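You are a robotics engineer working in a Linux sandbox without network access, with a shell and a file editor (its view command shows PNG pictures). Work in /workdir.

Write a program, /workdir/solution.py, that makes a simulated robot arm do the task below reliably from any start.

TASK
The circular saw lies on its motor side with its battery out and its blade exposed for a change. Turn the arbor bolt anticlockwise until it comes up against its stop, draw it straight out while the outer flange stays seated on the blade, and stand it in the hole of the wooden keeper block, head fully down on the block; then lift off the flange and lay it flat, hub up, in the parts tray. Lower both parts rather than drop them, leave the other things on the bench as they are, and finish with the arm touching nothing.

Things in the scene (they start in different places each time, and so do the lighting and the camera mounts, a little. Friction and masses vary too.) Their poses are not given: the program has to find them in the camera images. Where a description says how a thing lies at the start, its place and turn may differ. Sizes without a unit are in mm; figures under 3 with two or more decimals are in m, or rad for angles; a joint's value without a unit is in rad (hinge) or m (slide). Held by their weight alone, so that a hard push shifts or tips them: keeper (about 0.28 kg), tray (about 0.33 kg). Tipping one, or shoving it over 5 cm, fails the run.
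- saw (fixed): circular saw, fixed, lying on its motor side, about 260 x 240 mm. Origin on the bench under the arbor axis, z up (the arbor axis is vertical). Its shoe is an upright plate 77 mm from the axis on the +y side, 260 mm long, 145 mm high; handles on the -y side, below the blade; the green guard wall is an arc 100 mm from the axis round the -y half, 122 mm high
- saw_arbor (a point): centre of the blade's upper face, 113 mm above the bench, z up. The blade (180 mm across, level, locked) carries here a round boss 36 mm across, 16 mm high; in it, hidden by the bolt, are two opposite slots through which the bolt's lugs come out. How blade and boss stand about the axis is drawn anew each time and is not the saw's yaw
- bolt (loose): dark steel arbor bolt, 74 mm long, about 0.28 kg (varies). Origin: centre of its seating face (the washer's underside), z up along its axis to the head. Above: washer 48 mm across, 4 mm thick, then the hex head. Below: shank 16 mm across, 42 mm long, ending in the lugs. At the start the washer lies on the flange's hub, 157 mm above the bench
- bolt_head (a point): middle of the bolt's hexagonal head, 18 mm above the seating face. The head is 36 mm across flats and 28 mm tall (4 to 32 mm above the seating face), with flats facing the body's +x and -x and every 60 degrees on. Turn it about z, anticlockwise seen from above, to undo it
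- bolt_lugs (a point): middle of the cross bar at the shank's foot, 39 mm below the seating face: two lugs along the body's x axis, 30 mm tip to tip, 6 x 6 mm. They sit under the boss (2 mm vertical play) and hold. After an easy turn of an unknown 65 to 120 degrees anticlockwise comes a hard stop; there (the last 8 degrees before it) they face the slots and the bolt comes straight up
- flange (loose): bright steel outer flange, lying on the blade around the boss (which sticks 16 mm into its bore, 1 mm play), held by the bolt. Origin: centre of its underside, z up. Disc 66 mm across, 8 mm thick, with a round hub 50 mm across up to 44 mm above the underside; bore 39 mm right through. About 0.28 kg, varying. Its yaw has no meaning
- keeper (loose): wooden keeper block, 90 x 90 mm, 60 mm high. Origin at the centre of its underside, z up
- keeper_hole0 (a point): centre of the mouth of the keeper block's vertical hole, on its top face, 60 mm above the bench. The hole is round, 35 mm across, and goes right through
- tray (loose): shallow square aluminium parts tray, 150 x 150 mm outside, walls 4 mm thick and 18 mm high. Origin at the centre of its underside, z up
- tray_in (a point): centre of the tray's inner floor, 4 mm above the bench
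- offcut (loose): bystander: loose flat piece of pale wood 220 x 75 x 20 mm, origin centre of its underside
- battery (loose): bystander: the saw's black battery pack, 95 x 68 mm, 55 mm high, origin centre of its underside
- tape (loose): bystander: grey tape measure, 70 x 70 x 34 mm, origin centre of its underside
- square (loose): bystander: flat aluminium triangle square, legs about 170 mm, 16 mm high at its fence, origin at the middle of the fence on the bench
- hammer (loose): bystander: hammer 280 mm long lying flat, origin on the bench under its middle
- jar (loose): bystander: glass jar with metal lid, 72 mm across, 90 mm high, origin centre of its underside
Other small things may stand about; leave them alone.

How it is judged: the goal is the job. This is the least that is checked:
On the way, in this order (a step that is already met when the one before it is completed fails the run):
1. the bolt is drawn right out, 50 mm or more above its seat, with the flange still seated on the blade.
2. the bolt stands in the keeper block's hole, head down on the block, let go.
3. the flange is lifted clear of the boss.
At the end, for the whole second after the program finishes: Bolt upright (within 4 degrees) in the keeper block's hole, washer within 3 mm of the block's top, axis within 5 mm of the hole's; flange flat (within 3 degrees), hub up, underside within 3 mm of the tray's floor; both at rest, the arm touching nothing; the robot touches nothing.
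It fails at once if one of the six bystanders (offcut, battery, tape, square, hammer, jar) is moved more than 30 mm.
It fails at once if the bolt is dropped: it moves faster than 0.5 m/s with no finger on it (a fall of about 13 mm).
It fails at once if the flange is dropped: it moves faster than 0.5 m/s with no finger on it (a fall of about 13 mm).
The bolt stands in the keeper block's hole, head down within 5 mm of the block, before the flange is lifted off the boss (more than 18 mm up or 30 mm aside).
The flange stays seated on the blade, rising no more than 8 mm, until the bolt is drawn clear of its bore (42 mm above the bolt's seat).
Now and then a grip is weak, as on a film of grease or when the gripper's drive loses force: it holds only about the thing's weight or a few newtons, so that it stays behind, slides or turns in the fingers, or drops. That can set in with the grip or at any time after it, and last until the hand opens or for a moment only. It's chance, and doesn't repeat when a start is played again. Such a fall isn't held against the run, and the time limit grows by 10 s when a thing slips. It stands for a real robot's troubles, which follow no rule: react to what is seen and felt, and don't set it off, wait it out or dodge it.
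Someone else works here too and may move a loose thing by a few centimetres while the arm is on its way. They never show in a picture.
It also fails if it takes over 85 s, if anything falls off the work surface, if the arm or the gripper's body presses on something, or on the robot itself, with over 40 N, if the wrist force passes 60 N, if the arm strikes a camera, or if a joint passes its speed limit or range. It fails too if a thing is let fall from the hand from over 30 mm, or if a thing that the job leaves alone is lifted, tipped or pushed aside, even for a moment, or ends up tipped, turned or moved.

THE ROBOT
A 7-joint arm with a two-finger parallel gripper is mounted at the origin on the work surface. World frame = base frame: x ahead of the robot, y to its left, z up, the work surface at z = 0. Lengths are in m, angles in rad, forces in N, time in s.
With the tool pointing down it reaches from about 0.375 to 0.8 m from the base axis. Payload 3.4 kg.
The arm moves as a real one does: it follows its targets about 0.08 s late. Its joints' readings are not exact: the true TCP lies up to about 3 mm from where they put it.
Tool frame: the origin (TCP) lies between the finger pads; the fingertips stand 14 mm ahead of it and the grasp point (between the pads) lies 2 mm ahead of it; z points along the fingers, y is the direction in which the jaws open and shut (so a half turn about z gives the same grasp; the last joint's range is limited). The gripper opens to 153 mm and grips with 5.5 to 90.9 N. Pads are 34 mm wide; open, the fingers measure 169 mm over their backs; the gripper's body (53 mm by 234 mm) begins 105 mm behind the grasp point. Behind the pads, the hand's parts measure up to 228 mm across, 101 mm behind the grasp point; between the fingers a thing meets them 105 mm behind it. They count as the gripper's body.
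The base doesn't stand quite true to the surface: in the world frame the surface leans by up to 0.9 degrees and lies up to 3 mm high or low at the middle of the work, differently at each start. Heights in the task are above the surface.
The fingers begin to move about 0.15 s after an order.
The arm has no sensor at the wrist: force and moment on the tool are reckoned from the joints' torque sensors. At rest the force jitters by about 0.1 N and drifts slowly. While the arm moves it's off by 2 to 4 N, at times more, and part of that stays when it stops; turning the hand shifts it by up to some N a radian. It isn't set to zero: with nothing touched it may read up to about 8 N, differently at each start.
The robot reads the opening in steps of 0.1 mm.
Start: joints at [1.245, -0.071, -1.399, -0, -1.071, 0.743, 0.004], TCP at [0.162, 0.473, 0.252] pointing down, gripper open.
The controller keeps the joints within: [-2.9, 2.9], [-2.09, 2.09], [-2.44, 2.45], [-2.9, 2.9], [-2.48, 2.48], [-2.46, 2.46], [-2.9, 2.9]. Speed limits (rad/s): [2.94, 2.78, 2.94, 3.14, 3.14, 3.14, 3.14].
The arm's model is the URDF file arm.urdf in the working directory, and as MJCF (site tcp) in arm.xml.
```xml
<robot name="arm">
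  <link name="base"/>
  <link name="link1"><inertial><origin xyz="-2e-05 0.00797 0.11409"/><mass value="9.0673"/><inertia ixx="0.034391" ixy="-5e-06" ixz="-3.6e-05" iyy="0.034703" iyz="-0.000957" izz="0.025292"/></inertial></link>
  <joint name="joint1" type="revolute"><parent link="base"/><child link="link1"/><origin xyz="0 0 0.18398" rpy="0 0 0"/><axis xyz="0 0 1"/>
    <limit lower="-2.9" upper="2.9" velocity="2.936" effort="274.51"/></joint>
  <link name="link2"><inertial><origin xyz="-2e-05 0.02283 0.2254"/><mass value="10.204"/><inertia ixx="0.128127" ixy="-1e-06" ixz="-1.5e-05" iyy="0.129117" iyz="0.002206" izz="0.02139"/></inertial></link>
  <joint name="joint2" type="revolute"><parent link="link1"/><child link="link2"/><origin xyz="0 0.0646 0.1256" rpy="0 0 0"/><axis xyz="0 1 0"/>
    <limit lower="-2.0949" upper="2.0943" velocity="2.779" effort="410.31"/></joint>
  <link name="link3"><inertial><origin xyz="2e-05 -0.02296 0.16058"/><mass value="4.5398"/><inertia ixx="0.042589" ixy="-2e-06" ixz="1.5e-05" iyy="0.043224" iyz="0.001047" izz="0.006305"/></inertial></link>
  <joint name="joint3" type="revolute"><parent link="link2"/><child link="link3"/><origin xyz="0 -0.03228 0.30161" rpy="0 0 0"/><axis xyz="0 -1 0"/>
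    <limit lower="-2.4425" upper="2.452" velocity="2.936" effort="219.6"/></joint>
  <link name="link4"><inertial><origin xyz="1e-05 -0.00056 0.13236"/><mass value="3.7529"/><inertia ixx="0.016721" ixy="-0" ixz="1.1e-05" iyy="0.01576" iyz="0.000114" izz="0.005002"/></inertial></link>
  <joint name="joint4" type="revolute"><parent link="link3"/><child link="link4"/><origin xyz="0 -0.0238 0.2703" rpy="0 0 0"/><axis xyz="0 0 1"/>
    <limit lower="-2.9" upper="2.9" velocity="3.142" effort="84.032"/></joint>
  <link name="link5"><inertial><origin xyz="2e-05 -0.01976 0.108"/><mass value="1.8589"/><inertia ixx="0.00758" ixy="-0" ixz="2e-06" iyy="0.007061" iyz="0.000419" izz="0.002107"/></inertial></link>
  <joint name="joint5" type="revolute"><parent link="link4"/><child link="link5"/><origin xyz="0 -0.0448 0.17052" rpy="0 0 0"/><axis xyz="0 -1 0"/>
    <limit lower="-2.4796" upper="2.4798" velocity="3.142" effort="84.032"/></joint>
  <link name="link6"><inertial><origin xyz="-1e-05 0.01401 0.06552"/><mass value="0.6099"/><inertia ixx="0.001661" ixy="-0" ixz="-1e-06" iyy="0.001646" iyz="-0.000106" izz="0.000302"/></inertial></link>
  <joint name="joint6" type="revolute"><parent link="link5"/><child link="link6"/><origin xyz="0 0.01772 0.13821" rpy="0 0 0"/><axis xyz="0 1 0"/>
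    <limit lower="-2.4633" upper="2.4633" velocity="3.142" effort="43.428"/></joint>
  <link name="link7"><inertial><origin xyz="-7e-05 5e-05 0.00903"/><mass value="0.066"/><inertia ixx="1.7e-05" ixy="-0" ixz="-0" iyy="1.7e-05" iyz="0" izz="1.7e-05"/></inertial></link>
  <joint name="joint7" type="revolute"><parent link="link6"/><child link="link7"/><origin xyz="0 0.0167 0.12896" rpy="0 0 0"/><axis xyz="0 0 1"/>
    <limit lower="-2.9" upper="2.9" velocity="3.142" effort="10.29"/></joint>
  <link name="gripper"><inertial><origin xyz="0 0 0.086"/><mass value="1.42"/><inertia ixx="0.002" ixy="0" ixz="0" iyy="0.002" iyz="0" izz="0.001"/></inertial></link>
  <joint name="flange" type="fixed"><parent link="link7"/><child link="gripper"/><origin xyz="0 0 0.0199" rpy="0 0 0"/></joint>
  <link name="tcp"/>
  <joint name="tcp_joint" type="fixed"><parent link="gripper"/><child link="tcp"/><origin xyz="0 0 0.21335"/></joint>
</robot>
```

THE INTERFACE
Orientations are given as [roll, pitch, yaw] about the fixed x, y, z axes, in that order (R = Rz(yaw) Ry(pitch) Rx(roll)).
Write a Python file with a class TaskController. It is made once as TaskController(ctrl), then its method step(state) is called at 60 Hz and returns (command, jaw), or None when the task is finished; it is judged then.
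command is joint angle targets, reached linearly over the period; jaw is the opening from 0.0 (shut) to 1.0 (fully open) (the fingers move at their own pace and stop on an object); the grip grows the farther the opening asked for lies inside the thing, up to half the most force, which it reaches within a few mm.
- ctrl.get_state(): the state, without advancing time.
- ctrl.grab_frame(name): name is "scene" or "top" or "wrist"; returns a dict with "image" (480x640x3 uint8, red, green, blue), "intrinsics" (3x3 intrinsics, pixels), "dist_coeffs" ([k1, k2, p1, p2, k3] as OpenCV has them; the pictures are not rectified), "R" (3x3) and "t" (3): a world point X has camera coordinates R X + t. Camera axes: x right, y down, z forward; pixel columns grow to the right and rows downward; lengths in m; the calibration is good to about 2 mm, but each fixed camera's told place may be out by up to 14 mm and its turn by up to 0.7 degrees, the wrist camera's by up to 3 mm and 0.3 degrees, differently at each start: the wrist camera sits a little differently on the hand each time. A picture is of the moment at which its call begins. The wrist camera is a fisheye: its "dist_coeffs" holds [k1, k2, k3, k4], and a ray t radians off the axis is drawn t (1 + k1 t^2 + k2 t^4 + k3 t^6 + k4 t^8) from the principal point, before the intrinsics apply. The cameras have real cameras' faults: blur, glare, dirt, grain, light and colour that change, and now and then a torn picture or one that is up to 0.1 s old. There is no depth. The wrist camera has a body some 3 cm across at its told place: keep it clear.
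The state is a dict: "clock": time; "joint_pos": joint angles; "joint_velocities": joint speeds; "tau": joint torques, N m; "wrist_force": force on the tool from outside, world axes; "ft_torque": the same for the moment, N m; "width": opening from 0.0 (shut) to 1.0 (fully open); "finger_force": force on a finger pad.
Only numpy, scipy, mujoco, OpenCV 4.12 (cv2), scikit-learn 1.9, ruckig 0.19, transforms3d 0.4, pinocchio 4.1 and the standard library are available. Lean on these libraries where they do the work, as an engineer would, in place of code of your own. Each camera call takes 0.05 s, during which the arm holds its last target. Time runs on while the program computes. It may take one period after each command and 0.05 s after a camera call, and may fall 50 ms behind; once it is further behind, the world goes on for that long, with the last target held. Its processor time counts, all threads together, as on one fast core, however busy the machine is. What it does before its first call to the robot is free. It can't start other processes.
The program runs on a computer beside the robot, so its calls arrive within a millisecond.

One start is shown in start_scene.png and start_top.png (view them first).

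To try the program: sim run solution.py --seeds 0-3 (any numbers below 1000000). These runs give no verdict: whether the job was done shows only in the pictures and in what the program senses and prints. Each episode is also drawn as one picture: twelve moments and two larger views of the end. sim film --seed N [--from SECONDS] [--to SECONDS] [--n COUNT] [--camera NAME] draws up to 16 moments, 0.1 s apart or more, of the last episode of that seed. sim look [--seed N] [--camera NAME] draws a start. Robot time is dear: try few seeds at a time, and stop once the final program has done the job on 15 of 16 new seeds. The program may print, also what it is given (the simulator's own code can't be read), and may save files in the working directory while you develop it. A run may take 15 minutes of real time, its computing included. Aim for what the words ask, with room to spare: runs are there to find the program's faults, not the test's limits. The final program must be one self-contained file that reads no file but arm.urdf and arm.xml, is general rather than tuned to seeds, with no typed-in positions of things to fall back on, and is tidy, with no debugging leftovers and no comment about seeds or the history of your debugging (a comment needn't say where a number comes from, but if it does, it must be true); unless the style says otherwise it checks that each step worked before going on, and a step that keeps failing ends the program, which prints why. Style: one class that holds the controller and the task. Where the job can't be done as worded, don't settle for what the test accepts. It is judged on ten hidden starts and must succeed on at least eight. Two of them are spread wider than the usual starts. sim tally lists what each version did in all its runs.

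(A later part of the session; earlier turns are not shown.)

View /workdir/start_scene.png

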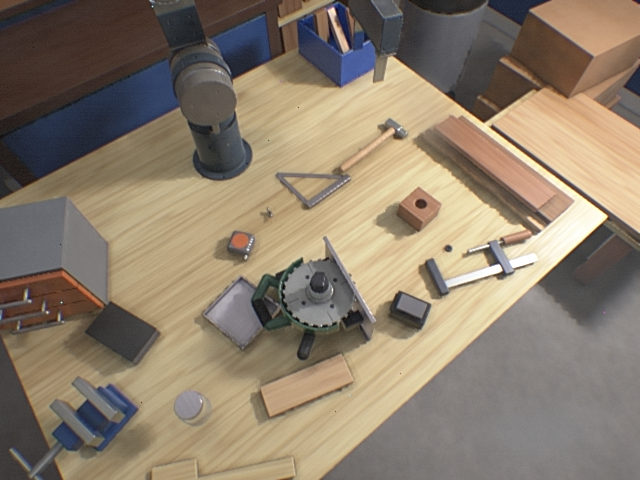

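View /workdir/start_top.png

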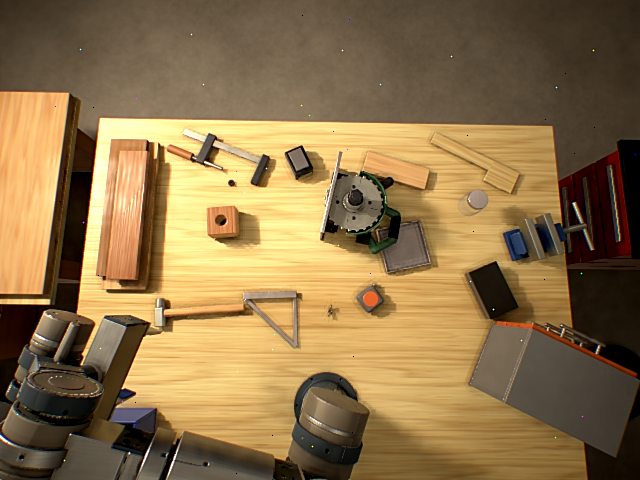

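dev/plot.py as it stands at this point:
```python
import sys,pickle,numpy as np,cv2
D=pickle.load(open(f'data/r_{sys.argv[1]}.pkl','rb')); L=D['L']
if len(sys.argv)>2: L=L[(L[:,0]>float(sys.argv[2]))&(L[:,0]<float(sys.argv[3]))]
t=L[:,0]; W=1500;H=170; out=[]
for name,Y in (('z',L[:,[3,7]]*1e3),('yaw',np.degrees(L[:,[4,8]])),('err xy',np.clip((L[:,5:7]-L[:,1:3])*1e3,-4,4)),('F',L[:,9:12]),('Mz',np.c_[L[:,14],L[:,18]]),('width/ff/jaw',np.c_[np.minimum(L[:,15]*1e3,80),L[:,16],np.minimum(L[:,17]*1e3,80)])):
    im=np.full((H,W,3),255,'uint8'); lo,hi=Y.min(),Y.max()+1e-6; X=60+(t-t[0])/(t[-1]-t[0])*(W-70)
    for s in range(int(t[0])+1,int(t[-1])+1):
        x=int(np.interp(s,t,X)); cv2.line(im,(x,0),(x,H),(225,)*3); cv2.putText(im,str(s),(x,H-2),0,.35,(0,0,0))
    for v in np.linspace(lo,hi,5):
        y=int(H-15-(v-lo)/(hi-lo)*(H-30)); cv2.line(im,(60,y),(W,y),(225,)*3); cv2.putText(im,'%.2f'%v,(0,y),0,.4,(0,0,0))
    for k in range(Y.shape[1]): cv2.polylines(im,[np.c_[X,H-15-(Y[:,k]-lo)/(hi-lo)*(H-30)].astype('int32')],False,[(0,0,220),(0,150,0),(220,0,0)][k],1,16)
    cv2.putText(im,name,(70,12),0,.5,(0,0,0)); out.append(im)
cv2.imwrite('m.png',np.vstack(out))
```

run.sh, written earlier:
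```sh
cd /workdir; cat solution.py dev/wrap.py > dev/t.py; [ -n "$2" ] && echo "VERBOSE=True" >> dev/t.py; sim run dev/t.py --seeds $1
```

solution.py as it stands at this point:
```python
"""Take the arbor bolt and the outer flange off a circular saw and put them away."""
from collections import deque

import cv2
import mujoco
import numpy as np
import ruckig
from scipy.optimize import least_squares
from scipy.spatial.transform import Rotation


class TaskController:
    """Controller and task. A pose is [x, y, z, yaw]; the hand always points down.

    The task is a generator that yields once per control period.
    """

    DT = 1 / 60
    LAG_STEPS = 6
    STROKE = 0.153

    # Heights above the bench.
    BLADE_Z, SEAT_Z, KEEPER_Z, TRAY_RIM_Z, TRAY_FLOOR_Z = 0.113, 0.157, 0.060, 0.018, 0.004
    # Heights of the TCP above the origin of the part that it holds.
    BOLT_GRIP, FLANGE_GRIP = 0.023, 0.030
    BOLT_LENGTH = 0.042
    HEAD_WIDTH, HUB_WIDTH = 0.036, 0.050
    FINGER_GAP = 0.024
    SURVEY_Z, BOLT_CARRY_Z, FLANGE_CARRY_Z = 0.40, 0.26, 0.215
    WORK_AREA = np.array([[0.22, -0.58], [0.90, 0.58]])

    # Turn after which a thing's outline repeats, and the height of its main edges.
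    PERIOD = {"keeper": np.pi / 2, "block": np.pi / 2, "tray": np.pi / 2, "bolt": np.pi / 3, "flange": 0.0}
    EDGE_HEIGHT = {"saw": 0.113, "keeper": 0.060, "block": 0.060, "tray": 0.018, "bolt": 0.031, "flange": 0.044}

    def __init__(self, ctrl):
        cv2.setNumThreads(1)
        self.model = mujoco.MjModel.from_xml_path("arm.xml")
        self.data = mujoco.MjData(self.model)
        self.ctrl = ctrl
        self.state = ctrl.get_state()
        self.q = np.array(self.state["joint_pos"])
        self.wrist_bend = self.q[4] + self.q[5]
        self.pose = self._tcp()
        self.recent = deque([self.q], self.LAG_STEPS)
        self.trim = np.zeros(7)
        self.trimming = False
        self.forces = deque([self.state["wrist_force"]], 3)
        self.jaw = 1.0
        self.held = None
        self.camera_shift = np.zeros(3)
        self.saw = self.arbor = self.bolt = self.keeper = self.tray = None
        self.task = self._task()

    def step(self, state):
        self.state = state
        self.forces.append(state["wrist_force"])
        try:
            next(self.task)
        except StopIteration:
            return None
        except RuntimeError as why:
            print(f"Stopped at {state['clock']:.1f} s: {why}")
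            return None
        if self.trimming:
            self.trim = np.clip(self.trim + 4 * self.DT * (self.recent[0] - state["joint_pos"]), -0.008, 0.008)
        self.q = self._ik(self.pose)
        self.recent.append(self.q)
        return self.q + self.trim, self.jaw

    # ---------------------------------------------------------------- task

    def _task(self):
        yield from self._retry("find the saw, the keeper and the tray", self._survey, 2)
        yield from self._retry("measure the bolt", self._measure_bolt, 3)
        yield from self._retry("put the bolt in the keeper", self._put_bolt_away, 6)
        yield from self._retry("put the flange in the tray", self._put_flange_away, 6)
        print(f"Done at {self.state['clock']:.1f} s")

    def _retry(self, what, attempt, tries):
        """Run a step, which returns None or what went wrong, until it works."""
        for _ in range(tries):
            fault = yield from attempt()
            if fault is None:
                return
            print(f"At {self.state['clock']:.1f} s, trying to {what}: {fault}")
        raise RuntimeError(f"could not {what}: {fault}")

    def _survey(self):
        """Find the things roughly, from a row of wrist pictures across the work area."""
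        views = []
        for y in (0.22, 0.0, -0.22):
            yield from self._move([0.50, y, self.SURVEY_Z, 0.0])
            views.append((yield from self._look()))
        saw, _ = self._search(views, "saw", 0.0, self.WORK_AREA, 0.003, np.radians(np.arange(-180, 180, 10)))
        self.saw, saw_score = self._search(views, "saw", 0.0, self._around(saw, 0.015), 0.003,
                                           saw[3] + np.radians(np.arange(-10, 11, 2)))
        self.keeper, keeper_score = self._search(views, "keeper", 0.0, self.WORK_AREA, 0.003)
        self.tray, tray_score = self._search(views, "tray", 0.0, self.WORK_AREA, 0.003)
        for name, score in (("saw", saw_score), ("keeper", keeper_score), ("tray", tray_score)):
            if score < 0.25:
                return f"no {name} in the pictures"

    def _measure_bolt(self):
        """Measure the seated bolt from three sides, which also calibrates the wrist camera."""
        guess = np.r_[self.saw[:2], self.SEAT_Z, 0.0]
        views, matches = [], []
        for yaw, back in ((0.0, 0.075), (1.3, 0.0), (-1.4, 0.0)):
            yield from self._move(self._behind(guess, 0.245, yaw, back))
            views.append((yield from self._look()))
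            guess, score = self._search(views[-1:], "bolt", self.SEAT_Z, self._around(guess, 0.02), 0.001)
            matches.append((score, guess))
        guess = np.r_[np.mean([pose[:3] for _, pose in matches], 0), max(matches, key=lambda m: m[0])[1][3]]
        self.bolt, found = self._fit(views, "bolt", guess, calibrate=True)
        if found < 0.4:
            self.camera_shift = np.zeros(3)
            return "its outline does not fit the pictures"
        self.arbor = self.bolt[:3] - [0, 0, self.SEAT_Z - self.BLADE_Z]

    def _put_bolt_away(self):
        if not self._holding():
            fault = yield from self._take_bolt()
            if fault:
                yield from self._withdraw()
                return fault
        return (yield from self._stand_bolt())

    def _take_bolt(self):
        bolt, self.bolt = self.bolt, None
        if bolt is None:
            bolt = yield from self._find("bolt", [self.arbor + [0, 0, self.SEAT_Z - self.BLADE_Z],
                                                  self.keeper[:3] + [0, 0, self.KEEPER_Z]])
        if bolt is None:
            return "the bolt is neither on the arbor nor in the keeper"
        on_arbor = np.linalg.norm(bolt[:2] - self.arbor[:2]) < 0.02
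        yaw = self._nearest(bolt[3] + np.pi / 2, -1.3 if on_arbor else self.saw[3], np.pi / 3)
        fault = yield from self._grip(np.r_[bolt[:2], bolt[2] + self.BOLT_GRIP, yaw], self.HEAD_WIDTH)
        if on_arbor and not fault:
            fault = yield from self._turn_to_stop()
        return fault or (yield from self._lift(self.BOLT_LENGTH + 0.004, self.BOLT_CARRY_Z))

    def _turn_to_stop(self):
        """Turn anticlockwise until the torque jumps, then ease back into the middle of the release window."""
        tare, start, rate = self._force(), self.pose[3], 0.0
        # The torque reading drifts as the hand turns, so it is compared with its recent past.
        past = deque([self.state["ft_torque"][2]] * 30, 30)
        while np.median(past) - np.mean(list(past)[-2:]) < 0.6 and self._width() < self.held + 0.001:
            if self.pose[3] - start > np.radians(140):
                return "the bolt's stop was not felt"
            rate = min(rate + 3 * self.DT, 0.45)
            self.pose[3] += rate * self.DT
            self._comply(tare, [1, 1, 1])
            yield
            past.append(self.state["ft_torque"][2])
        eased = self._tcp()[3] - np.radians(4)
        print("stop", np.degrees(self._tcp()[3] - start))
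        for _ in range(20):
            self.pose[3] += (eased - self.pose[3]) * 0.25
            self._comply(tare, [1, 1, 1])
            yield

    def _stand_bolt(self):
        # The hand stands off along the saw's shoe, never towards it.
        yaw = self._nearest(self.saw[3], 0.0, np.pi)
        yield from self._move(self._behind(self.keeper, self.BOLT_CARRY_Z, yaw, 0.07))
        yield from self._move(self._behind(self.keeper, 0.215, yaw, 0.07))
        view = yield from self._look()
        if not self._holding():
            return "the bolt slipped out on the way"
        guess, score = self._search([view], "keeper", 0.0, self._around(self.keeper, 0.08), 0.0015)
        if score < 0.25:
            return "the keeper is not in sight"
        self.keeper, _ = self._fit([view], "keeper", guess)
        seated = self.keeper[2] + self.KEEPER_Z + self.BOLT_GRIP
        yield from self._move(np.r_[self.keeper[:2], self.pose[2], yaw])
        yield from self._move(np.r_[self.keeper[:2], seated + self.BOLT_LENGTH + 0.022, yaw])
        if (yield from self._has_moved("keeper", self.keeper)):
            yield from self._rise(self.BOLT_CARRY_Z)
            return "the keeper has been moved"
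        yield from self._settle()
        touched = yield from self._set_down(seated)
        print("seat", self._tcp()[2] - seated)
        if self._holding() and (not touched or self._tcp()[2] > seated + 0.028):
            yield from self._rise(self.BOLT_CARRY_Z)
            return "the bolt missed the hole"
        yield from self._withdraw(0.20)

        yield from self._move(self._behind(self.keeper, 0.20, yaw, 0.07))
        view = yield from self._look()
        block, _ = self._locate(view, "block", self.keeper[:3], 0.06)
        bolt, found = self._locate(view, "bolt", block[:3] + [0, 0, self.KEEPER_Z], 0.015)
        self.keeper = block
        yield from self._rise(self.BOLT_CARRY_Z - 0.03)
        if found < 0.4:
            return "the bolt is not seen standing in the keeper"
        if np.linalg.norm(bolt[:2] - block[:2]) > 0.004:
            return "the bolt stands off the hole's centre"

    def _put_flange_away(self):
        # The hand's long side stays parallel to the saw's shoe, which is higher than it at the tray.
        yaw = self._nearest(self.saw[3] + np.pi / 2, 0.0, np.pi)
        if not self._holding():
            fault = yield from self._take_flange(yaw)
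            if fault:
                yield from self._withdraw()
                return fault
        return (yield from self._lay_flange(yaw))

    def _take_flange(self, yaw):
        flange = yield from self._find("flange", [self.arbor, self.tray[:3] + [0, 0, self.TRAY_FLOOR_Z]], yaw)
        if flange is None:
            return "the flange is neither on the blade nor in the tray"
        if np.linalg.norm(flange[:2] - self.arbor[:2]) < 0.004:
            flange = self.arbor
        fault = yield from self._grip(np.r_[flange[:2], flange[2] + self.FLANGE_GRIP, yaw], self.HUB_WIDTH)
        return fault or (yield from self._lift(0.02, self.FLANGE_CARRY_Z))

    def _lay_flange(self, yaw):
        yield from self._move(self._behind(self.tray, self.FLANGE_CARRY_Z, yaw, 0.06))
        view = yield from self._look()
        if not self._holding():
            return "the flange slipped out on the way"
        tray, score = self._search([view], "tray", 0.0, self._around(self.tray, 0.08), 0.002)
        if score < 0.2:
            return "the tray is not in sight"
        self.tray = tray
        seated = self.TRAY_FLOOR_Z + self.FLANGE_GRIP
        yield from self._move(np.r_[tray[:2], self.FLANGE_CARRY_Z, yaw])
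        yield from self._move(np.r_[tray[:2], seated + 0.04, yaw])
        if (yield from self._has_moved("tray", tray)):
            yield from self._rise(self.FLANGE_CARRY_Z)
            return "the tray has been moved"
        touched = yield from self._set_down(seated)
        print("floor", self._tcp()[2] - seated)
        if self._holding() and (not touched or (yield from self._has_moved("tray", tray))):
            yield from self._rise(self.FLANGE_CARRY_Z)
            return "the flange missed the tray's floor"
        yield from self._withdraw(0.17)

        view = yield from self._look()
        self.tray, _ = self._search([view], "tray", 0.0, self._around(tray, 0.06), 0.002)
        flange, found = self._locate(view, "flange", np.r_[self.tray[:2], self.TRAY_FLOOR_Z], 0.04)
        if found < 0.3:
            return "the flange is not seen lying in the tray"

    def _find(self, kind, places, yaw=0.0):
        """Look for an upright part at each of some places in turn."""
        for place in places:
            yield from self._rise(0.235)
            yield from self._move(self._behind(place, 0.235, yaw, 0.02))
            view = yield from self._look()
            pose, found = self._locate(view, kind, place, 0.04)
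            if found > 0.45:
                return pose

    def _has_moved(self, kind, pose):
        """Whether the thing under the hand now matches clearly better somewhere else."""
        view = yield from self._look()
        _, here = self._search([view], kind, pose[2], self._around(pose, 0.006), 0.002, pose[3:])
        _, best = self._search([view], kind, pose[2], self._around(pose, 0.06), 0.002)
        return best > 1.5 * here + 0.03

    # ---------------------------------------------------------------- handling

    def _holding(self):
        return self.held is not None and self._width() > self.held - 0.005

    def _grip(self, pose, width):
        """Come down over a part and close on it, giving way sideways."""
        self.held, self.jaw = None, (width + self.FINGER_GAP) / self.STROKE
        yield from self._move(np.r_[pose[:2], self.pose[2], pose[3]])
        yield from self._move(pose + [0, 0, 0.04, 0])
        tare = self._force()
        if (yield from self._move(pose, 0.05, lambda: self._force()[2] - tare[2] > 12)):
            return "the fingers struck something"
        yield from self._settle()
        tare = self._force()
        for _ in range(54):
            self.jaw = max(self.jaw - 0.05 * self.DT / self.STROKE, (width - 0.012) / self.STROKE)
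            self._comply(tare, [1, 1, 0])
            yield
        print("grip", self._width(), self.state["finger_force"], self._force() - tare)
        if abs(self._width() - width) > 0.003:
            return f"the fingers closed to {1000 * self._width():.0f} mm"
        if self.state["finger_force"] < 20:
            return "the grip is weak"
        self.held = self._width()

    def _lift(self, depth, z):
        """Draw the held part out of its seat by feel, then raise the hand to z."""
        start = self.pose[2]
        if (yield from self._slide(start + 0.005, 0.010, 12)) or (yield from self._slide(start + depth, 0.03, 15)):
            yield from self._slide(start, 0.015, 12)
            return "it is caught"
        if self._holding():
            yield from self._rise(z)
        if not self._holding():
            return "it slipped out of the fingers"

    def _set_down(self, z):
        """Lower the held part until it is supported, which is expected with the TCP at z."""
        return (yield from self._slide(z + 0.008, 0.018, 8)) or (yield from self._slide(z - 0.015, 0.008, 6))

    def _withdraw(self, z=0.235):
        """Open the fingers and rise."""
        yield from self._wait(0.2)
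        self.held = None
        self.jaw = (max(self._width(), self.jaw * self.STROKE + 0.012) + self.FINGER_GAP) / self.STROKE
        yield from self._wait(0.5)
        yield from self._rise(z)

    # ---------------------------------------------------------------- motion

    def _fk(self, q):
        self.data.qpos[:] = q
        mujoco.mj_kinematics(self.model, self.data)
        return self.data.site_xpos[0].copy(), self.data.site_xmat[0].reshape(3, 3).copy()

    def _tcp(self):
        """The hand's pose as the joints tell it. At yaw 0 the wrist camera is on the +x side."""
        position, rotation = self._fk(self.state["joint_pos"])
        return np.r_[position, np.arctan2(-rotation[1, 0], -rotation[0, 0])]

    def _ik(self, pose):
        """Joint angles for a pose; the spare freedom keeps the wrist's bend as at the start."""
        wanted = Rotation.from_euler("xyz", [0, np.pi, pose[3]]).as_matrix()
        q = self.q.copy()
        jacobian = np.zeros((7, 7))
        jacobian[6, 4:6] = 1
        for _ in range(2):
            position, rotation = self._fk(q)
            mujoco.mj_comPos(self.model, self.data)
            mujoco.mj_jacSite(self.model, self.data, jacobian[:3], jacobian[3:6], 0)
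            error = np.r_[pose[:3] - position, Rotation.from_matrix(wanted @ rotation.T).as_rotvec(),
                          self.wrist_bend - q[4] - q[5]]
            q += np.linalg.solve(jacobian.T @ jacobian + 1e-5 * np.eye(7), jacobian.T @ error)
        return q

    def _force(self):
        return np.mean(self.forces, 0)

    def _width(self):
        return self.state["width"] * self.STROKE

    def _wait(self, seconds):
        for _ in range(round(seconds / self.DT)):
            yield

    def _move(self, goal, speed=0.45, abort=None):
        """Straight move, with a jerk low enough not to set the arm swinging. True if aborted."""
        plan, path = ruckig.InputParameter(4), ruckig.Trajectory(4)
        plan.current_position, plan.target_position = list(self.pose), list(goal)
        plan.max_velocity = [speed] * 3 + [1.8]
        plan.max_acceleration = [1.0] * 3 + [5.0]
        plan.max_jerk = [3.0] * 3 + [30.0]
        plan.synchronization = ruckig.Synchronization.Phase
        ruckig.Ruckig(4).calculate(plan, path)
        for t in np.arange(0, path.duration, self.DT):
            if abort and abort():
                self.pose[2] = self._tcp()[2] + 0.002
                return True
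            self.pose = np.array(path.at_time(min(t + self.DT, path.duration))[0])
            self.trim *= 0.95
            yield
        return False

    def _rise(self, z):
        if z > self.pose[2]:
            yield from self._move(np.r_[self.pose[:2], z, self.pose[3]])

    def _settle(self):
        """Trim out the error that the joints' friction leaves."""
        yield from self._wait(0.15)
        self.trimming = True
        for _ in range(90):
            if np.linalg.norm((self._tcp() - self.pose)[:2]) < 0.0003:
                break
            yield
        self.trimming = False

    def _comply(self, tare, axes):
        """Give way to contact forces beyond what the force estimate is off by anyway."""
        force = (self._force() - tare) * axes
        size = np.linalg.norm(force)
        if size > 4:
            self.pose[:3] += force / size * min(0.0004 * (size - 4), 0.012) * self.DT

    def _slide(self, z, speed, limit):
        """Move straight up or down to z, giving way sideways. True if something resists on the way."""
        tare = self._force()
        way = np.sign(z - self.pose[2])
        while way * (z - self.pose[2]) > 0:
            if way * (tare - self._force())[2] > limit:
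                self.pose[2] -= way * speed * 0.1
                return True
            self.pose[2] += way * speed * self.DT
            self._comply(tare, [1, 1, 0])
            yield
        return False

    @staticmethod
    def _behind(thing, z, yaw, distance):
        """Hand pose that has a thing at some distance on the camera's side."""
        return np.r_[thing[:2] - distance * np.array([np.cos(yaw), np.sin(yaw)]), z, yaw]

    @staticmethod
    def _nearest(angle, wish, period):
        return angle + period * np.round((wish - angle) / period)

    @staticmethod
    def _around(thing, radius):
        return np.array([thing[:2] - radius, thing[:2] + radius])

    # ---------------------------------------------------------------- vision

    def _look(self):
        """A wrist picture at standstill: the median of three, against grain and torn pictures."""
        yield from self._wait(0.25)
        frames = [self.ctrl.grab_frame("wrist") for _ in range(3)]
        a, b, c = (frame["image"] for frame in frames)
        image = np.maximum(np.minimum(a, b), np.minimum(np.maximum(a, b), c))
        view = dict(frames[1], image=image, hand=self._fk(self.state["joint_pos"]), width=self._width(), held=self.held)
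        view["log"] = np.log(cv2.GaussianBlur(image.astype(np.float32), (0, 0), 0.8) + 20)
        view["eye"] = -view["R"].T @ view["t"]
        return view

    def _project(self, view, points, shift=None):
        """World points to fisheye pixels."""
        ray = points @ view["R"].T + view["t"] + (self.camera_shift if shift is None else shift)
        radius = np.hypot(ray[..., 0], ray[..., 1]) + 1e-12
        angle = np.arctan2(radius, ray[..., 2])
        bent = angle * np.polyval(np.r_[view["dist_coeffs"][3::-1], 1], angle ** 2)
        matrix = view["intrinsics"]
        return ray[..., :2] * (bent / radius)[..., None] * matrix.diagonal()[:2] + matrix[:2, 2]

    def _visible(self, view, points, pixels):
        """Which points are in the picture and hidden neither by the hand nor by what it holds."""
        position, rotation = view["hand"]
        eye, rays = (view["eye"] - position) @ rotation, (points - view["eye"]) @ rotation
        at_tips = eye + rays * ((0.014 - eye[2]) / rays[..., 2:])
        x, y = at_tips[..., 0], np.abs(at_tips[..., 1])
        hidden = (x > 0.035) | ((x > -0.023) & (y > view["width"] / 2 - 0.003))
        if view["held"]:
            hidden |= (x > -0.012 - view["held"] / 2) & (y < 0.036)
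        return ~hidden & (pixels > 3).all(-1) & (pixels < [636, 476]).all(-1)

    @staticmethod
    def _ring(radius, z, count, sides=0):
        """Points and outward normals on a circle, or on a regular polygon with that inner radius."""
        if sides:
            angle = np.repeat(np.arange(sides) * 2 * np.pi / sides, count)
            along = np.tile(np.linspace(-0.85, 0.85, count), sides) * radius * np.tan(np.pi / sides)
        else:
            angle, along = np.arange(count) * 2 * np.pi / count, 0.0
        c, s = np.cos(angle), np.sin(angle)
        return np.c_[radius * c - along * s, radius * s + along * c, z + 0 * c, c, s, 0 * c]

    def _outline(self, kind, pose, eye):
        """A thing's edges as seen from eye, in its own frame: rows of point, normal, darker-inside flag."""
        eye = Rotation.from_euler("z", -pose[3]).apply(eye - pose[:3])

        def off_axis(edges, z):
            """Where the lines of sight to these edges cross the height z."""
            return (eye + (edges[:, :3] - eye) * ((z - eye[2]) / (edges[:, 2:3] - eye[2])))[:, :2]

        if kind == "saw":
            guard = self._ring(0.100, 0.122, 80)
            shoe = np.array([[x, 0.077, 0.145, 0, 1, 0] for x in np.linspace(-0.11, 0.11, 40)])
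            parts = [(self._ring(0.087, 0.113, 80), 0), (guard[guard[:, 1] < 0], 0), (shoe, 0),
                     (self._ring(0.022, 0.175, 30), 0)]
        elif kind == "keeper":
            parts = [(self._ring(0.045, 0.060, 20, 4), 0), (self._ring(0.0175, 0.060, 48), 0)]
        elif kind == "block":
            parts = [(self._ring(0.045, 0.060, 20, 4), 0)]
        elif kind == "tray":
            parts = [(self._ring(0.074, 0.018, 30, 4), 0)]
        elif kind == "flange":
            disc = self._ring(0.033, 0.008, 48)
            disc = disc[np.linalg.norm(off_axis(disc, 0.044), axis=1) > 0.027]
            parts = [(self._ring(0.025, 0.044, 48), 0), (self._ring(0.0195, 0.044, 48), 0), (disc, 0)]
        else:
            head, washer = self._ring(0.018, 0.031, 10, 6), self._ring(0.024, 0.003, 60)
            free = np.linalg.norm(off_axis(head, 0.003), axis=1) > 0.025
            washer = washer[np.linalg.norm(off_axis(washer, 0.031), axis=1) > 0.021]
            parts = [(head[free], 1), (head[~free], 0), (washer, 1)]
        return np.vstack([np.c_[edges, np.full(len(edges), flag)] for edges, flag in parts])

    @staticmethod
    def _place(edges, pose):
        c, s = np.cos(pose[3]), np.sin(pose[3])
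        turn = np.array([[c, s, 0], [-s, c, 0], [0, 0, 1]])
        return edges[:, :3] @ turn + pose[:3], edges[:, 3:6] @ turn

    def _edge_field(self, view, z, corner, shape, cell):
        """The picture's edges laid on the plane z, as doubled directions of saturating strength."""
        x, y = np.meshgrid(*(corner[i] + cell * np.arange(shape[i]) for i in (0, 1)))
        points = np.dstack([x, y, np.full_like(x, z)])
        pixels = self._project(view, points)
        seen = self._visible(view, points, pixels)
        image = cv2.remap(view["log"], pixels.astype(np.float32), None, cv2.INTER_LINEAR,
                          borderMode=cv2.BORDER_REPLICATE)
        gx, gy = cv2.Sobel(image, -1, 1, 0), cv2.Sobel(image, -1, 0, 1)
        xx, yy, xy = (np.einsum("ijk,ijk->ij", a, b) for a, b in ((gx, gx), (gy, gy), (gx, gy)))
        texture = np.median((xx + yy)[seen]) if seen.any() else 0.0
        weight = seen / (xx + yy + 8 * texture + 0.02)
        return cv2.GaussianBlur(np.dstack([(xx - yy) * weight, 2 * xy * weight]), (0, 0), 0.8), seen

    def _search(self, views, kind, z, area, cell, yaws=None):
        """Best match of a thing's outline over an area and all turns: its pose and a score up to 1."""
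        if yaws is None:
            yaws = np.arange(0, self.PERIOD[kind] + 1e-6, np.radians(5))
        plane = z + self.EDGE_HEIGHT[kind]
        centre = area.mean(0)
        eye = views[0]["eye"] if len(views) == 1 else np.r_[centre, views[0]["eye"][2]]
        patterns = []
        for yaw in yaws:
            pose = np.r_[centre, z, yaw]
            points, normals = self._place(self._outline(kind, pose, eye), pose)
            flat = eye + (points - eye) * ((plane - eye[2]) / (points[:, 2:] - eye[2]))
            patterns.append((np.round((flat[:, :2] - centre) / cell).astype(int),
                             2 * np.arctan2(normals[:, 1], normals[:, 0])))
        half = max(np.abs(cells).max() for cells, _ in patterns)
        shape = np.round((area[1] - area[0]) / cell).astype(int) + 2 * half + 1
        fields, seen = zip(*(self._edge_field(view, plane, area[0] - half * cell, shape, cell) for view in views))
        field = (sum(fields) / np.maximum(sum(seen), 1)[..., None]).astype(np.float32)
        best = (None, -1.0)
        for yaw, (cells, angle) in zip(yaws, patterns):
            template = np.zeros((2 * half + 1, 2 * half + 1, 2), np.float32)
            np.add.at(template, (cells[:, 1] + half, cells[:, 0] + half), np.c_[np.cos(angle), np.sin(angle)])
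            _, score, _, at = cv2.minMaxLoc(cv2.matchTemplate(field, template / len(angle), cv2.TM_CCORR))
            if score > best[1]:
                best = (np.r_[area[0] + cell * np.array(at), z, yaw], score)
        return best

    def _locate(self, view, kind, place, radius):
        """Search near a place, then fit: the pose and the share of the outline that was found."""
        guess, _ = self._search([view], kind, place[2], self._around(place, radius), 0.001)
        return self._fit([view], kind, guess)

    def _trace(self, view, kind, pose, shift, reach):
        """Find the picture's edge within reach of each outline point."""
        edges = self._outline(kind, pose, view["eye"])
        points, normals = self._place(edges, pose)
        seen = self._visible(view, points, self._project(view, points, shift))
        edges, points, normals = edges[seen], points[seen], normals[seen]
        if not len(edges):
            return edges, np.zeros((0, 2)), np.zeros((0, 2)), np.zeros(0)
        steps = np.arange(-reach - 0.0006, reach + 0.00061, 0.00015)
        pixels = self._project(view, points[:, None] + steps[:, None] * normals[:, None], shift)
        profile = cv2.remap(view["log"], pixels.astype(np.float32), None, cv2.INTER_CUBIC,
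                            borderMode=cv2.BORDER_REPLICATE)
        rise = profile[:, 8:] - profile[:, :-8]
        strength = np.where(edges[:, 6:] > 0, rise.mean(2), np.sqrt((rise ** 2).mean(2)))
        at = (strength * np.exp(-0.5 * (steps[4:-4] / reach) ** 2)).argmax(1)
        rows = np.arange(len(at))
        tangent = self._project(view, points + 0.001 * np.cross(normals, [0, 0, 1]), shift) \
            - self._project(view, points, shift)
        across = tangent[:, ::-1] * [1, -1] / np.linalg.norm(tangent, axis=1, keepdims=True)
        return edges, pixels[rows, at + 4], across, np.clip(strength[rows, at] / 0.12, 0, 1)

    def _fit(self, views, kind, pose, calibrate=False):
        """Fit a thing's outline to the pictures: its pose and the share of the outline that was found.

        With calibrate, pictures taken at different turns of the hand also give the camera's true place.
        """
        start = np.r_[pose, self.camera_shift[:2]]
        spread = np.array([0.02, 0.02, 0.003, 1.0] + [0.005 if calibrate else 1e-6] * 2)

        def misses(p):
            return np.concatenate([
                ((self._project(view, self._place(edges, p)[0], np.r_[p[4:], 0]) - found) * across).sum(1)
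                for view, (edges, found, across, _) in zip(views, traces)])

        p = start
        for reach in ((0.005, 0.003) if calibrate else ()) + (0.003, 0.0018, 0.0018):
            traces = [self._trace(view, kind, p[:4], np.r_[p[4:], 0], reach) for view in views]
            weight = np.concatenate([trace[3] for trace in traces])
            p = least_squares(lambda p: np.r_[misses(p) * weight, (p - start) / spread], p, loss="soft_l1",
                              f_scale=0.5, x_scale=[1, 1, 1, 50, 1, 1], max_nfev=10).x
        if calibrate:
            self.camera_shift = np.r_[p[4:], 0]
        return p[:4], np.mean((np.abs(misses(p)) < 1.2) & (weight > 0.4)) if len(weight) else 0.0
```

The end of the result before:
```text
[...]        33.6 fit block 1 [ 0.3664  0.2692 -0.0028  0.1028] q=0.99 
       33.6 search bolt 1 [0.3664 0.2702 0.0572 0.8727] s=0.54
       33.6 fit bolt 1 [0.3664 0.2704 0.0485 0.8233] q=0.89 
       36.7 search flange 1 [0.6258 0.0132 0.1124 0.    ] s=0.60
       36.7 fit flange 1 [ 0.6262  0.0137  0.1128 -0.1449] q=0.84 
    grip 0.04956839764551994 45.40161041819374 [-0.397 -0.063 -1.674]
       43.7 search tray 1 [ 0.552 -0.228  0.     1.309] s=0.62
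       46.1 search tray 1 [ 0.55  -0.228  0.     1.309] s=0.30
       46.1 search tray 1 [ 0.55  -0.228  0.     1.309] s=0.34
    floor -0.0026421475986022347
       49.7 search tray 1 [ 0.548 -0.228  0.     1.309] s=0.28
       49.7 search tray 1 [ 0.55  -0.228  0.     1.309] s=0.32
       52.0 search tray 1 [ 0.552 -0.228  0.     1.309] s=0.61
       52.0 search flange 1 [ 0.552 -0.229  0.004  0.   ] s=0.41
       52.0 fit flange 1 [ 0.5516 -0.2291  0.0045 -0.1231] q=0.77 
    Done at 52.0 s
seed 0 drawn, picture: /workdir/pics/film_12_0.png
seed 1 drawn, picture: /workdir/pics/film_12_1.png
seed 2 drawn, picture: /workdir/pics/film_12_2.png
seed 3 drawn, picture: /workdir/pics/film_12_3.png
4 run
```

```bash
cd /workdir; python dev/plot.py dddf5a49 12 24
```

View /workdir/m.png

View /workdir/pics/film_12_2.png

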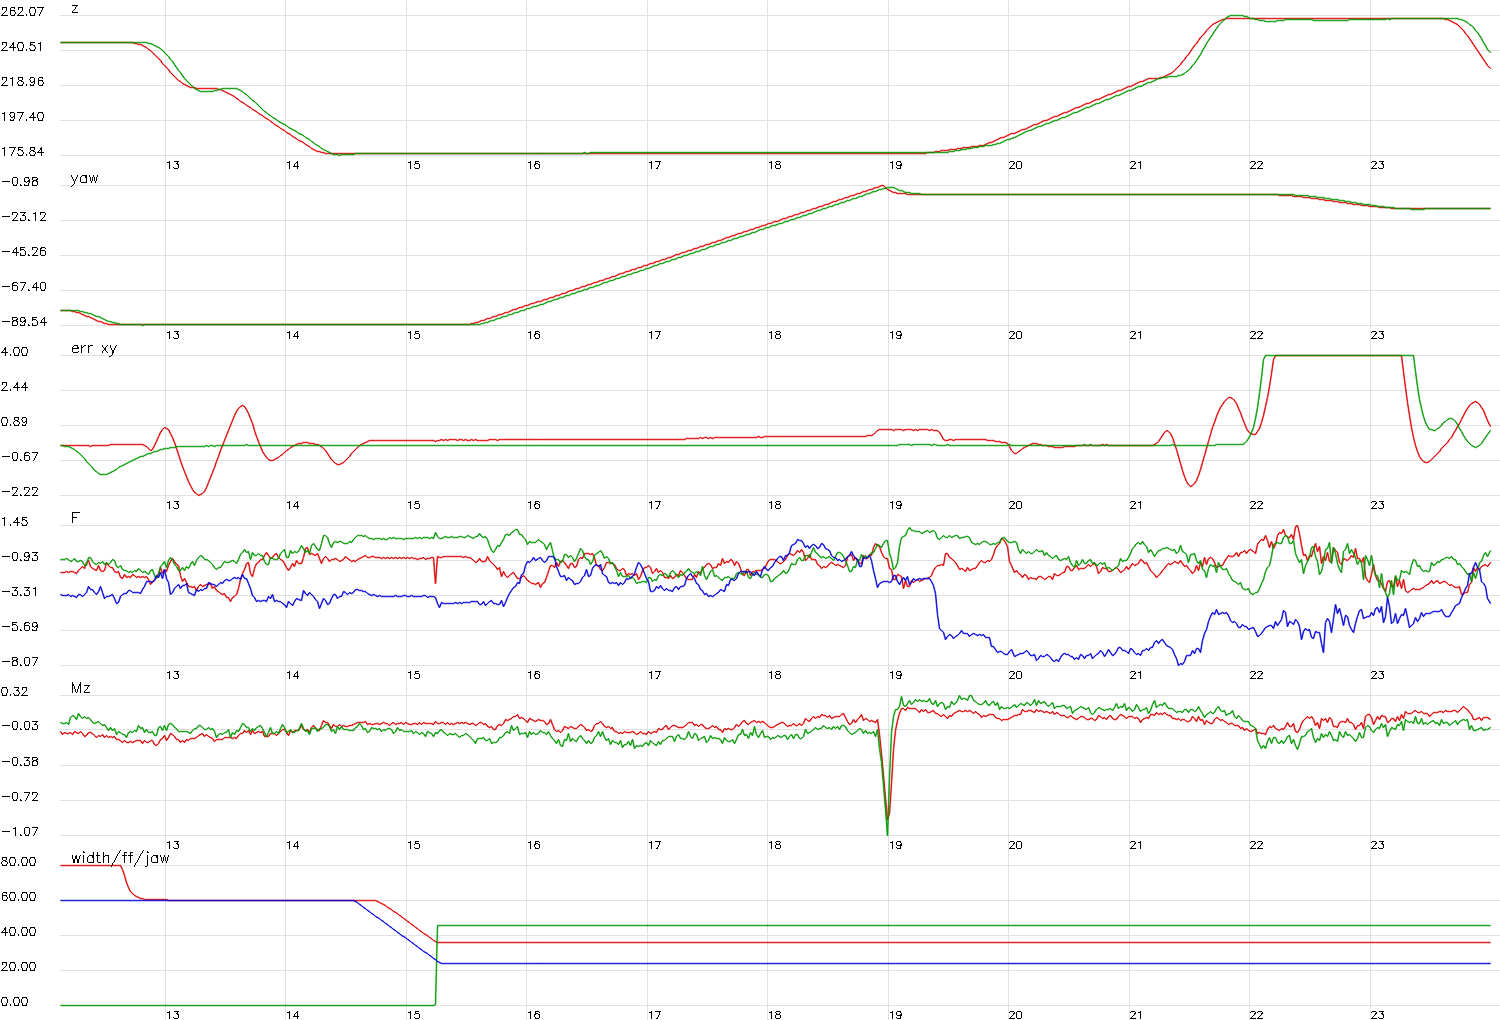

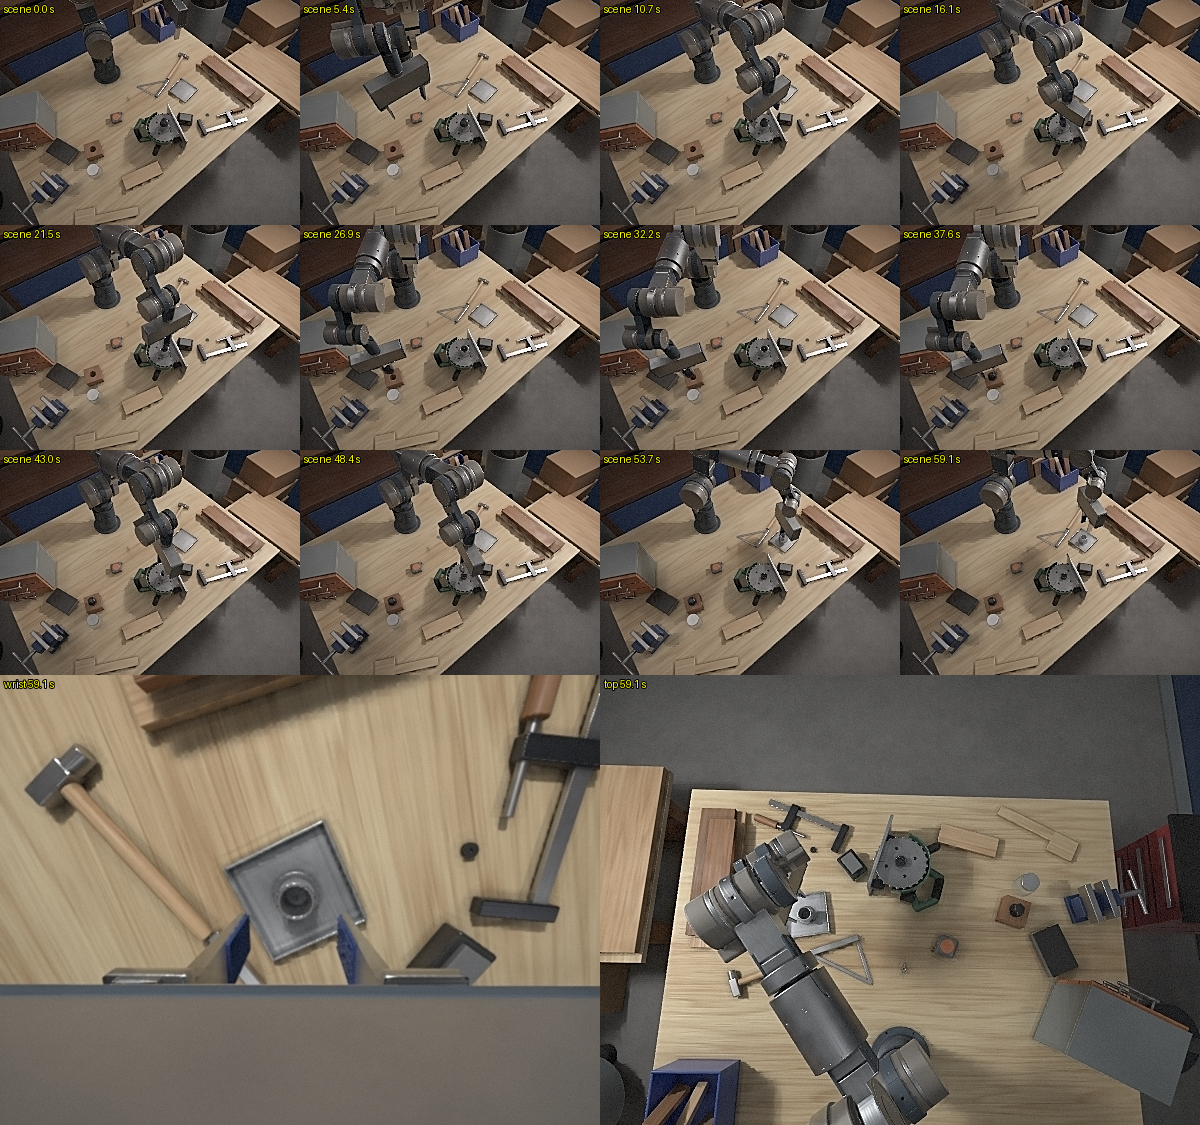

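```bash
cd /workdir; python - <<'E'
s=open('solution.py').read()
s=s.replace('''        _, best = self._search([view], kind, pose[2], self._around(pose, 0.06), 0.002)
        return best > 1.5 * here + 0.03''','''        other, best = self._search([view], kind, pose[2], self._around(pose, 0.06), 0.002)
        return best > 1.5 * here + 0.03 and np.linalg.norm(other[:2] - pose[:2]) > 0.009''')
open('solution.py','w').write(s)
E
sh dev/run.sh 4-9,11,12 | grep -v drawn
```

```text
seed 4: ran (63.08 s, 0.71 s of it while the program computed)
  peaks (forces smoothed over 0.04 s; joint_speed as a share of its limit): {'wrist_N': 16.88, 'joint_speed': 0.76}
  printed:
    key 6f8a48dd
    grip 0.035863440156965326 41.984608215861954 [-0.8678 -0.2027  2.097 ]
    stop 102.95099028924731
    At 22.4 s, trying to put the bolt in the keeper: it slipped out of the fingers
    grip 0.03599152387181164 45.42620899155736 [-2.6483 -1.3017  0.981 ]
    stop 1.6712928265988773
    seat -0.00022192088871206272
    grip 0.04944031393067364 45.42761521439388 [ 0.109  -0.1252 -2.3994]
    floor -0.0016846802018573581
    Done at 61.6 s
seed 5: ran (54.3 s, 0.78 s of it while the program computed)
  peaks (forces smoothed over 0.04 s; joint_speed as a share of its limit): {'wrist_N': 7.42, 'joint_speed': 0.77}
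  printed:
    key 95298c52
    grip 0.035863440156965326 45.44869062490761 [-0.8714  0.2172  0.22  ]
    stop 76.29200887793829
    seat 0.002113226689608061
    grip 0.049952648790058854 45.44988361345759 [ 0.0629 -0.4512 -1.4988]
    floor -0.007755697226902031
    Done at 52.9 s
seed 6: ran (52.23 s, 0.69 s of it while the program computed)
  peaks (forces smoothed over 0.04 s; joint_speed as a share of its limit): {'wrist_N': 8.44, 'joint_speed': 0.8}
  printed:
    key 61609b59
    grip 0.035863440156965326 45.4221326438892 [0.0853 0.1762 1.6743]
    stop 79.71089084237504
    seat 0.001595776812939903
    grip 0.049696481360366244 45.42310764983995 [-0.9475  0.0626 -2.3666]
    floor 0.003353091270547226
    Done at 50.8 s
seed 7: ran (53.8 s, 0.83 s of it while the program computed)
  peaks (forces smoothed over 0.04 s; joint_speed as a share of its limit): {'wrist_N': 9.96, 'joint_speed': 0.83}
  printed:
    key 6ed5ef34
    grip 0.035863440156965326 45.41136471088976 [-0.6694 -0.2315 -0.6901]
    stop 89.61314571887553
    seat 0.007454488431591494
    grip 0.049952648790058854 45.448784392210655 [-0.0687  0.0313 -2.3905]
    floor -0.003424044276882532
    Done at 52.4 s
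seed 8: ran (60.48 s, 0.76 s of it while the program computed)
  peaks (forces smoothed over 0.04 s; joint_speed as a share of its limit): {'wrist_N': 9.85, 'joint_speed': 0.81}; upsets: ['keeper was moved 16 mm at 26.3 s']
  printed:
    key 834e18a4
    grip 0.035863440156965326 45.42599441483617 [0.1568 0.182  0.1318]
    stop 95.66248179154623
    At 28.4 s, trying to put the bolt in the keeper: the keeper has been moved
    seat -0.0015059222169652858
    grip 0.04879989535644211 45.43557848954624 [ 0.497   0.2146 -1.8941]
    floor -0.002735655049518282
    Done at 59.0 s
seed 9: ran (71.14 s, 0.86 s of it while the program computed)
  peaks (forces smoothed over 0.04 s; joint_speed as a share of its limit): {'wrist_N': 11.94, 'joint_speed': 0.69}; upsets: ['keeper was moved 22 mm at 32.7 s']
  printed:
    key 57fb956a
    grip 0.03599152387181164 14.406215586641338 [-1.0416 -0.3556  2.6942]
    At 17.1 s, trying to put the bolt in the keeper: the grip is weak
    grip 0.03611960758665794 45.37821104114656 [-0.8216  0.4249  0.4428]
    stop 81.41077872168566
    At 34.8 s, trying to put the bolt in the keeper: the keeper has been moved
    seat -0.0019739030351943743
    grip 0.04867181164159581 45.394955320551276 [ 0.3798 -0.1047 -1.1996]
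    At 60.7 s, trying to put the flange in the tray: the tray has been moved
    floor -0.000208304734645115
    Done at 69.7 s
seed 11: ran (53.45 s, 0.9 s of it while the program computed)
  peaks (forces smoothed over 0.04 s; joint_speed as a share of its limit): {'wrist_N': 9.41, 'joint_speed': 0.72}
  printed:
    key f02b48ed
    grip 0.035863440156965326 45.448274887748994 [-0.0213 -0.0224  0.486 ]
    stop 79.29642992377683
    seat 0.0021110117801791395
    grip 0.04944031393067364 45.44420585836633 [-0.6598  0.2362 -1.4486]
    floor -0.0016786905194336454
    Done at 52.0 s
seed 12: ran (53.1 s, 0.8 s of it while the program computed)
  peaks (forces smoothed over 0.04 s; joint_speed as a share of its limit): {'wrist_N': 8.41, 'joint_speed': 0.75}
  printed:
    key e8e85a78
    grip 0.035863440156965326 45.434734461559856 [-0.5638 -0.2686 -0.0142]
    stop 94.75722707193741
    seat 0.0021200114986833773
    grip 0.049696481360366244 45.42033875732159 [-0.3973 -0.2013 -3.086 ]
    floor 0.005985097098723691
    Done at 51.6 s
8 run
```

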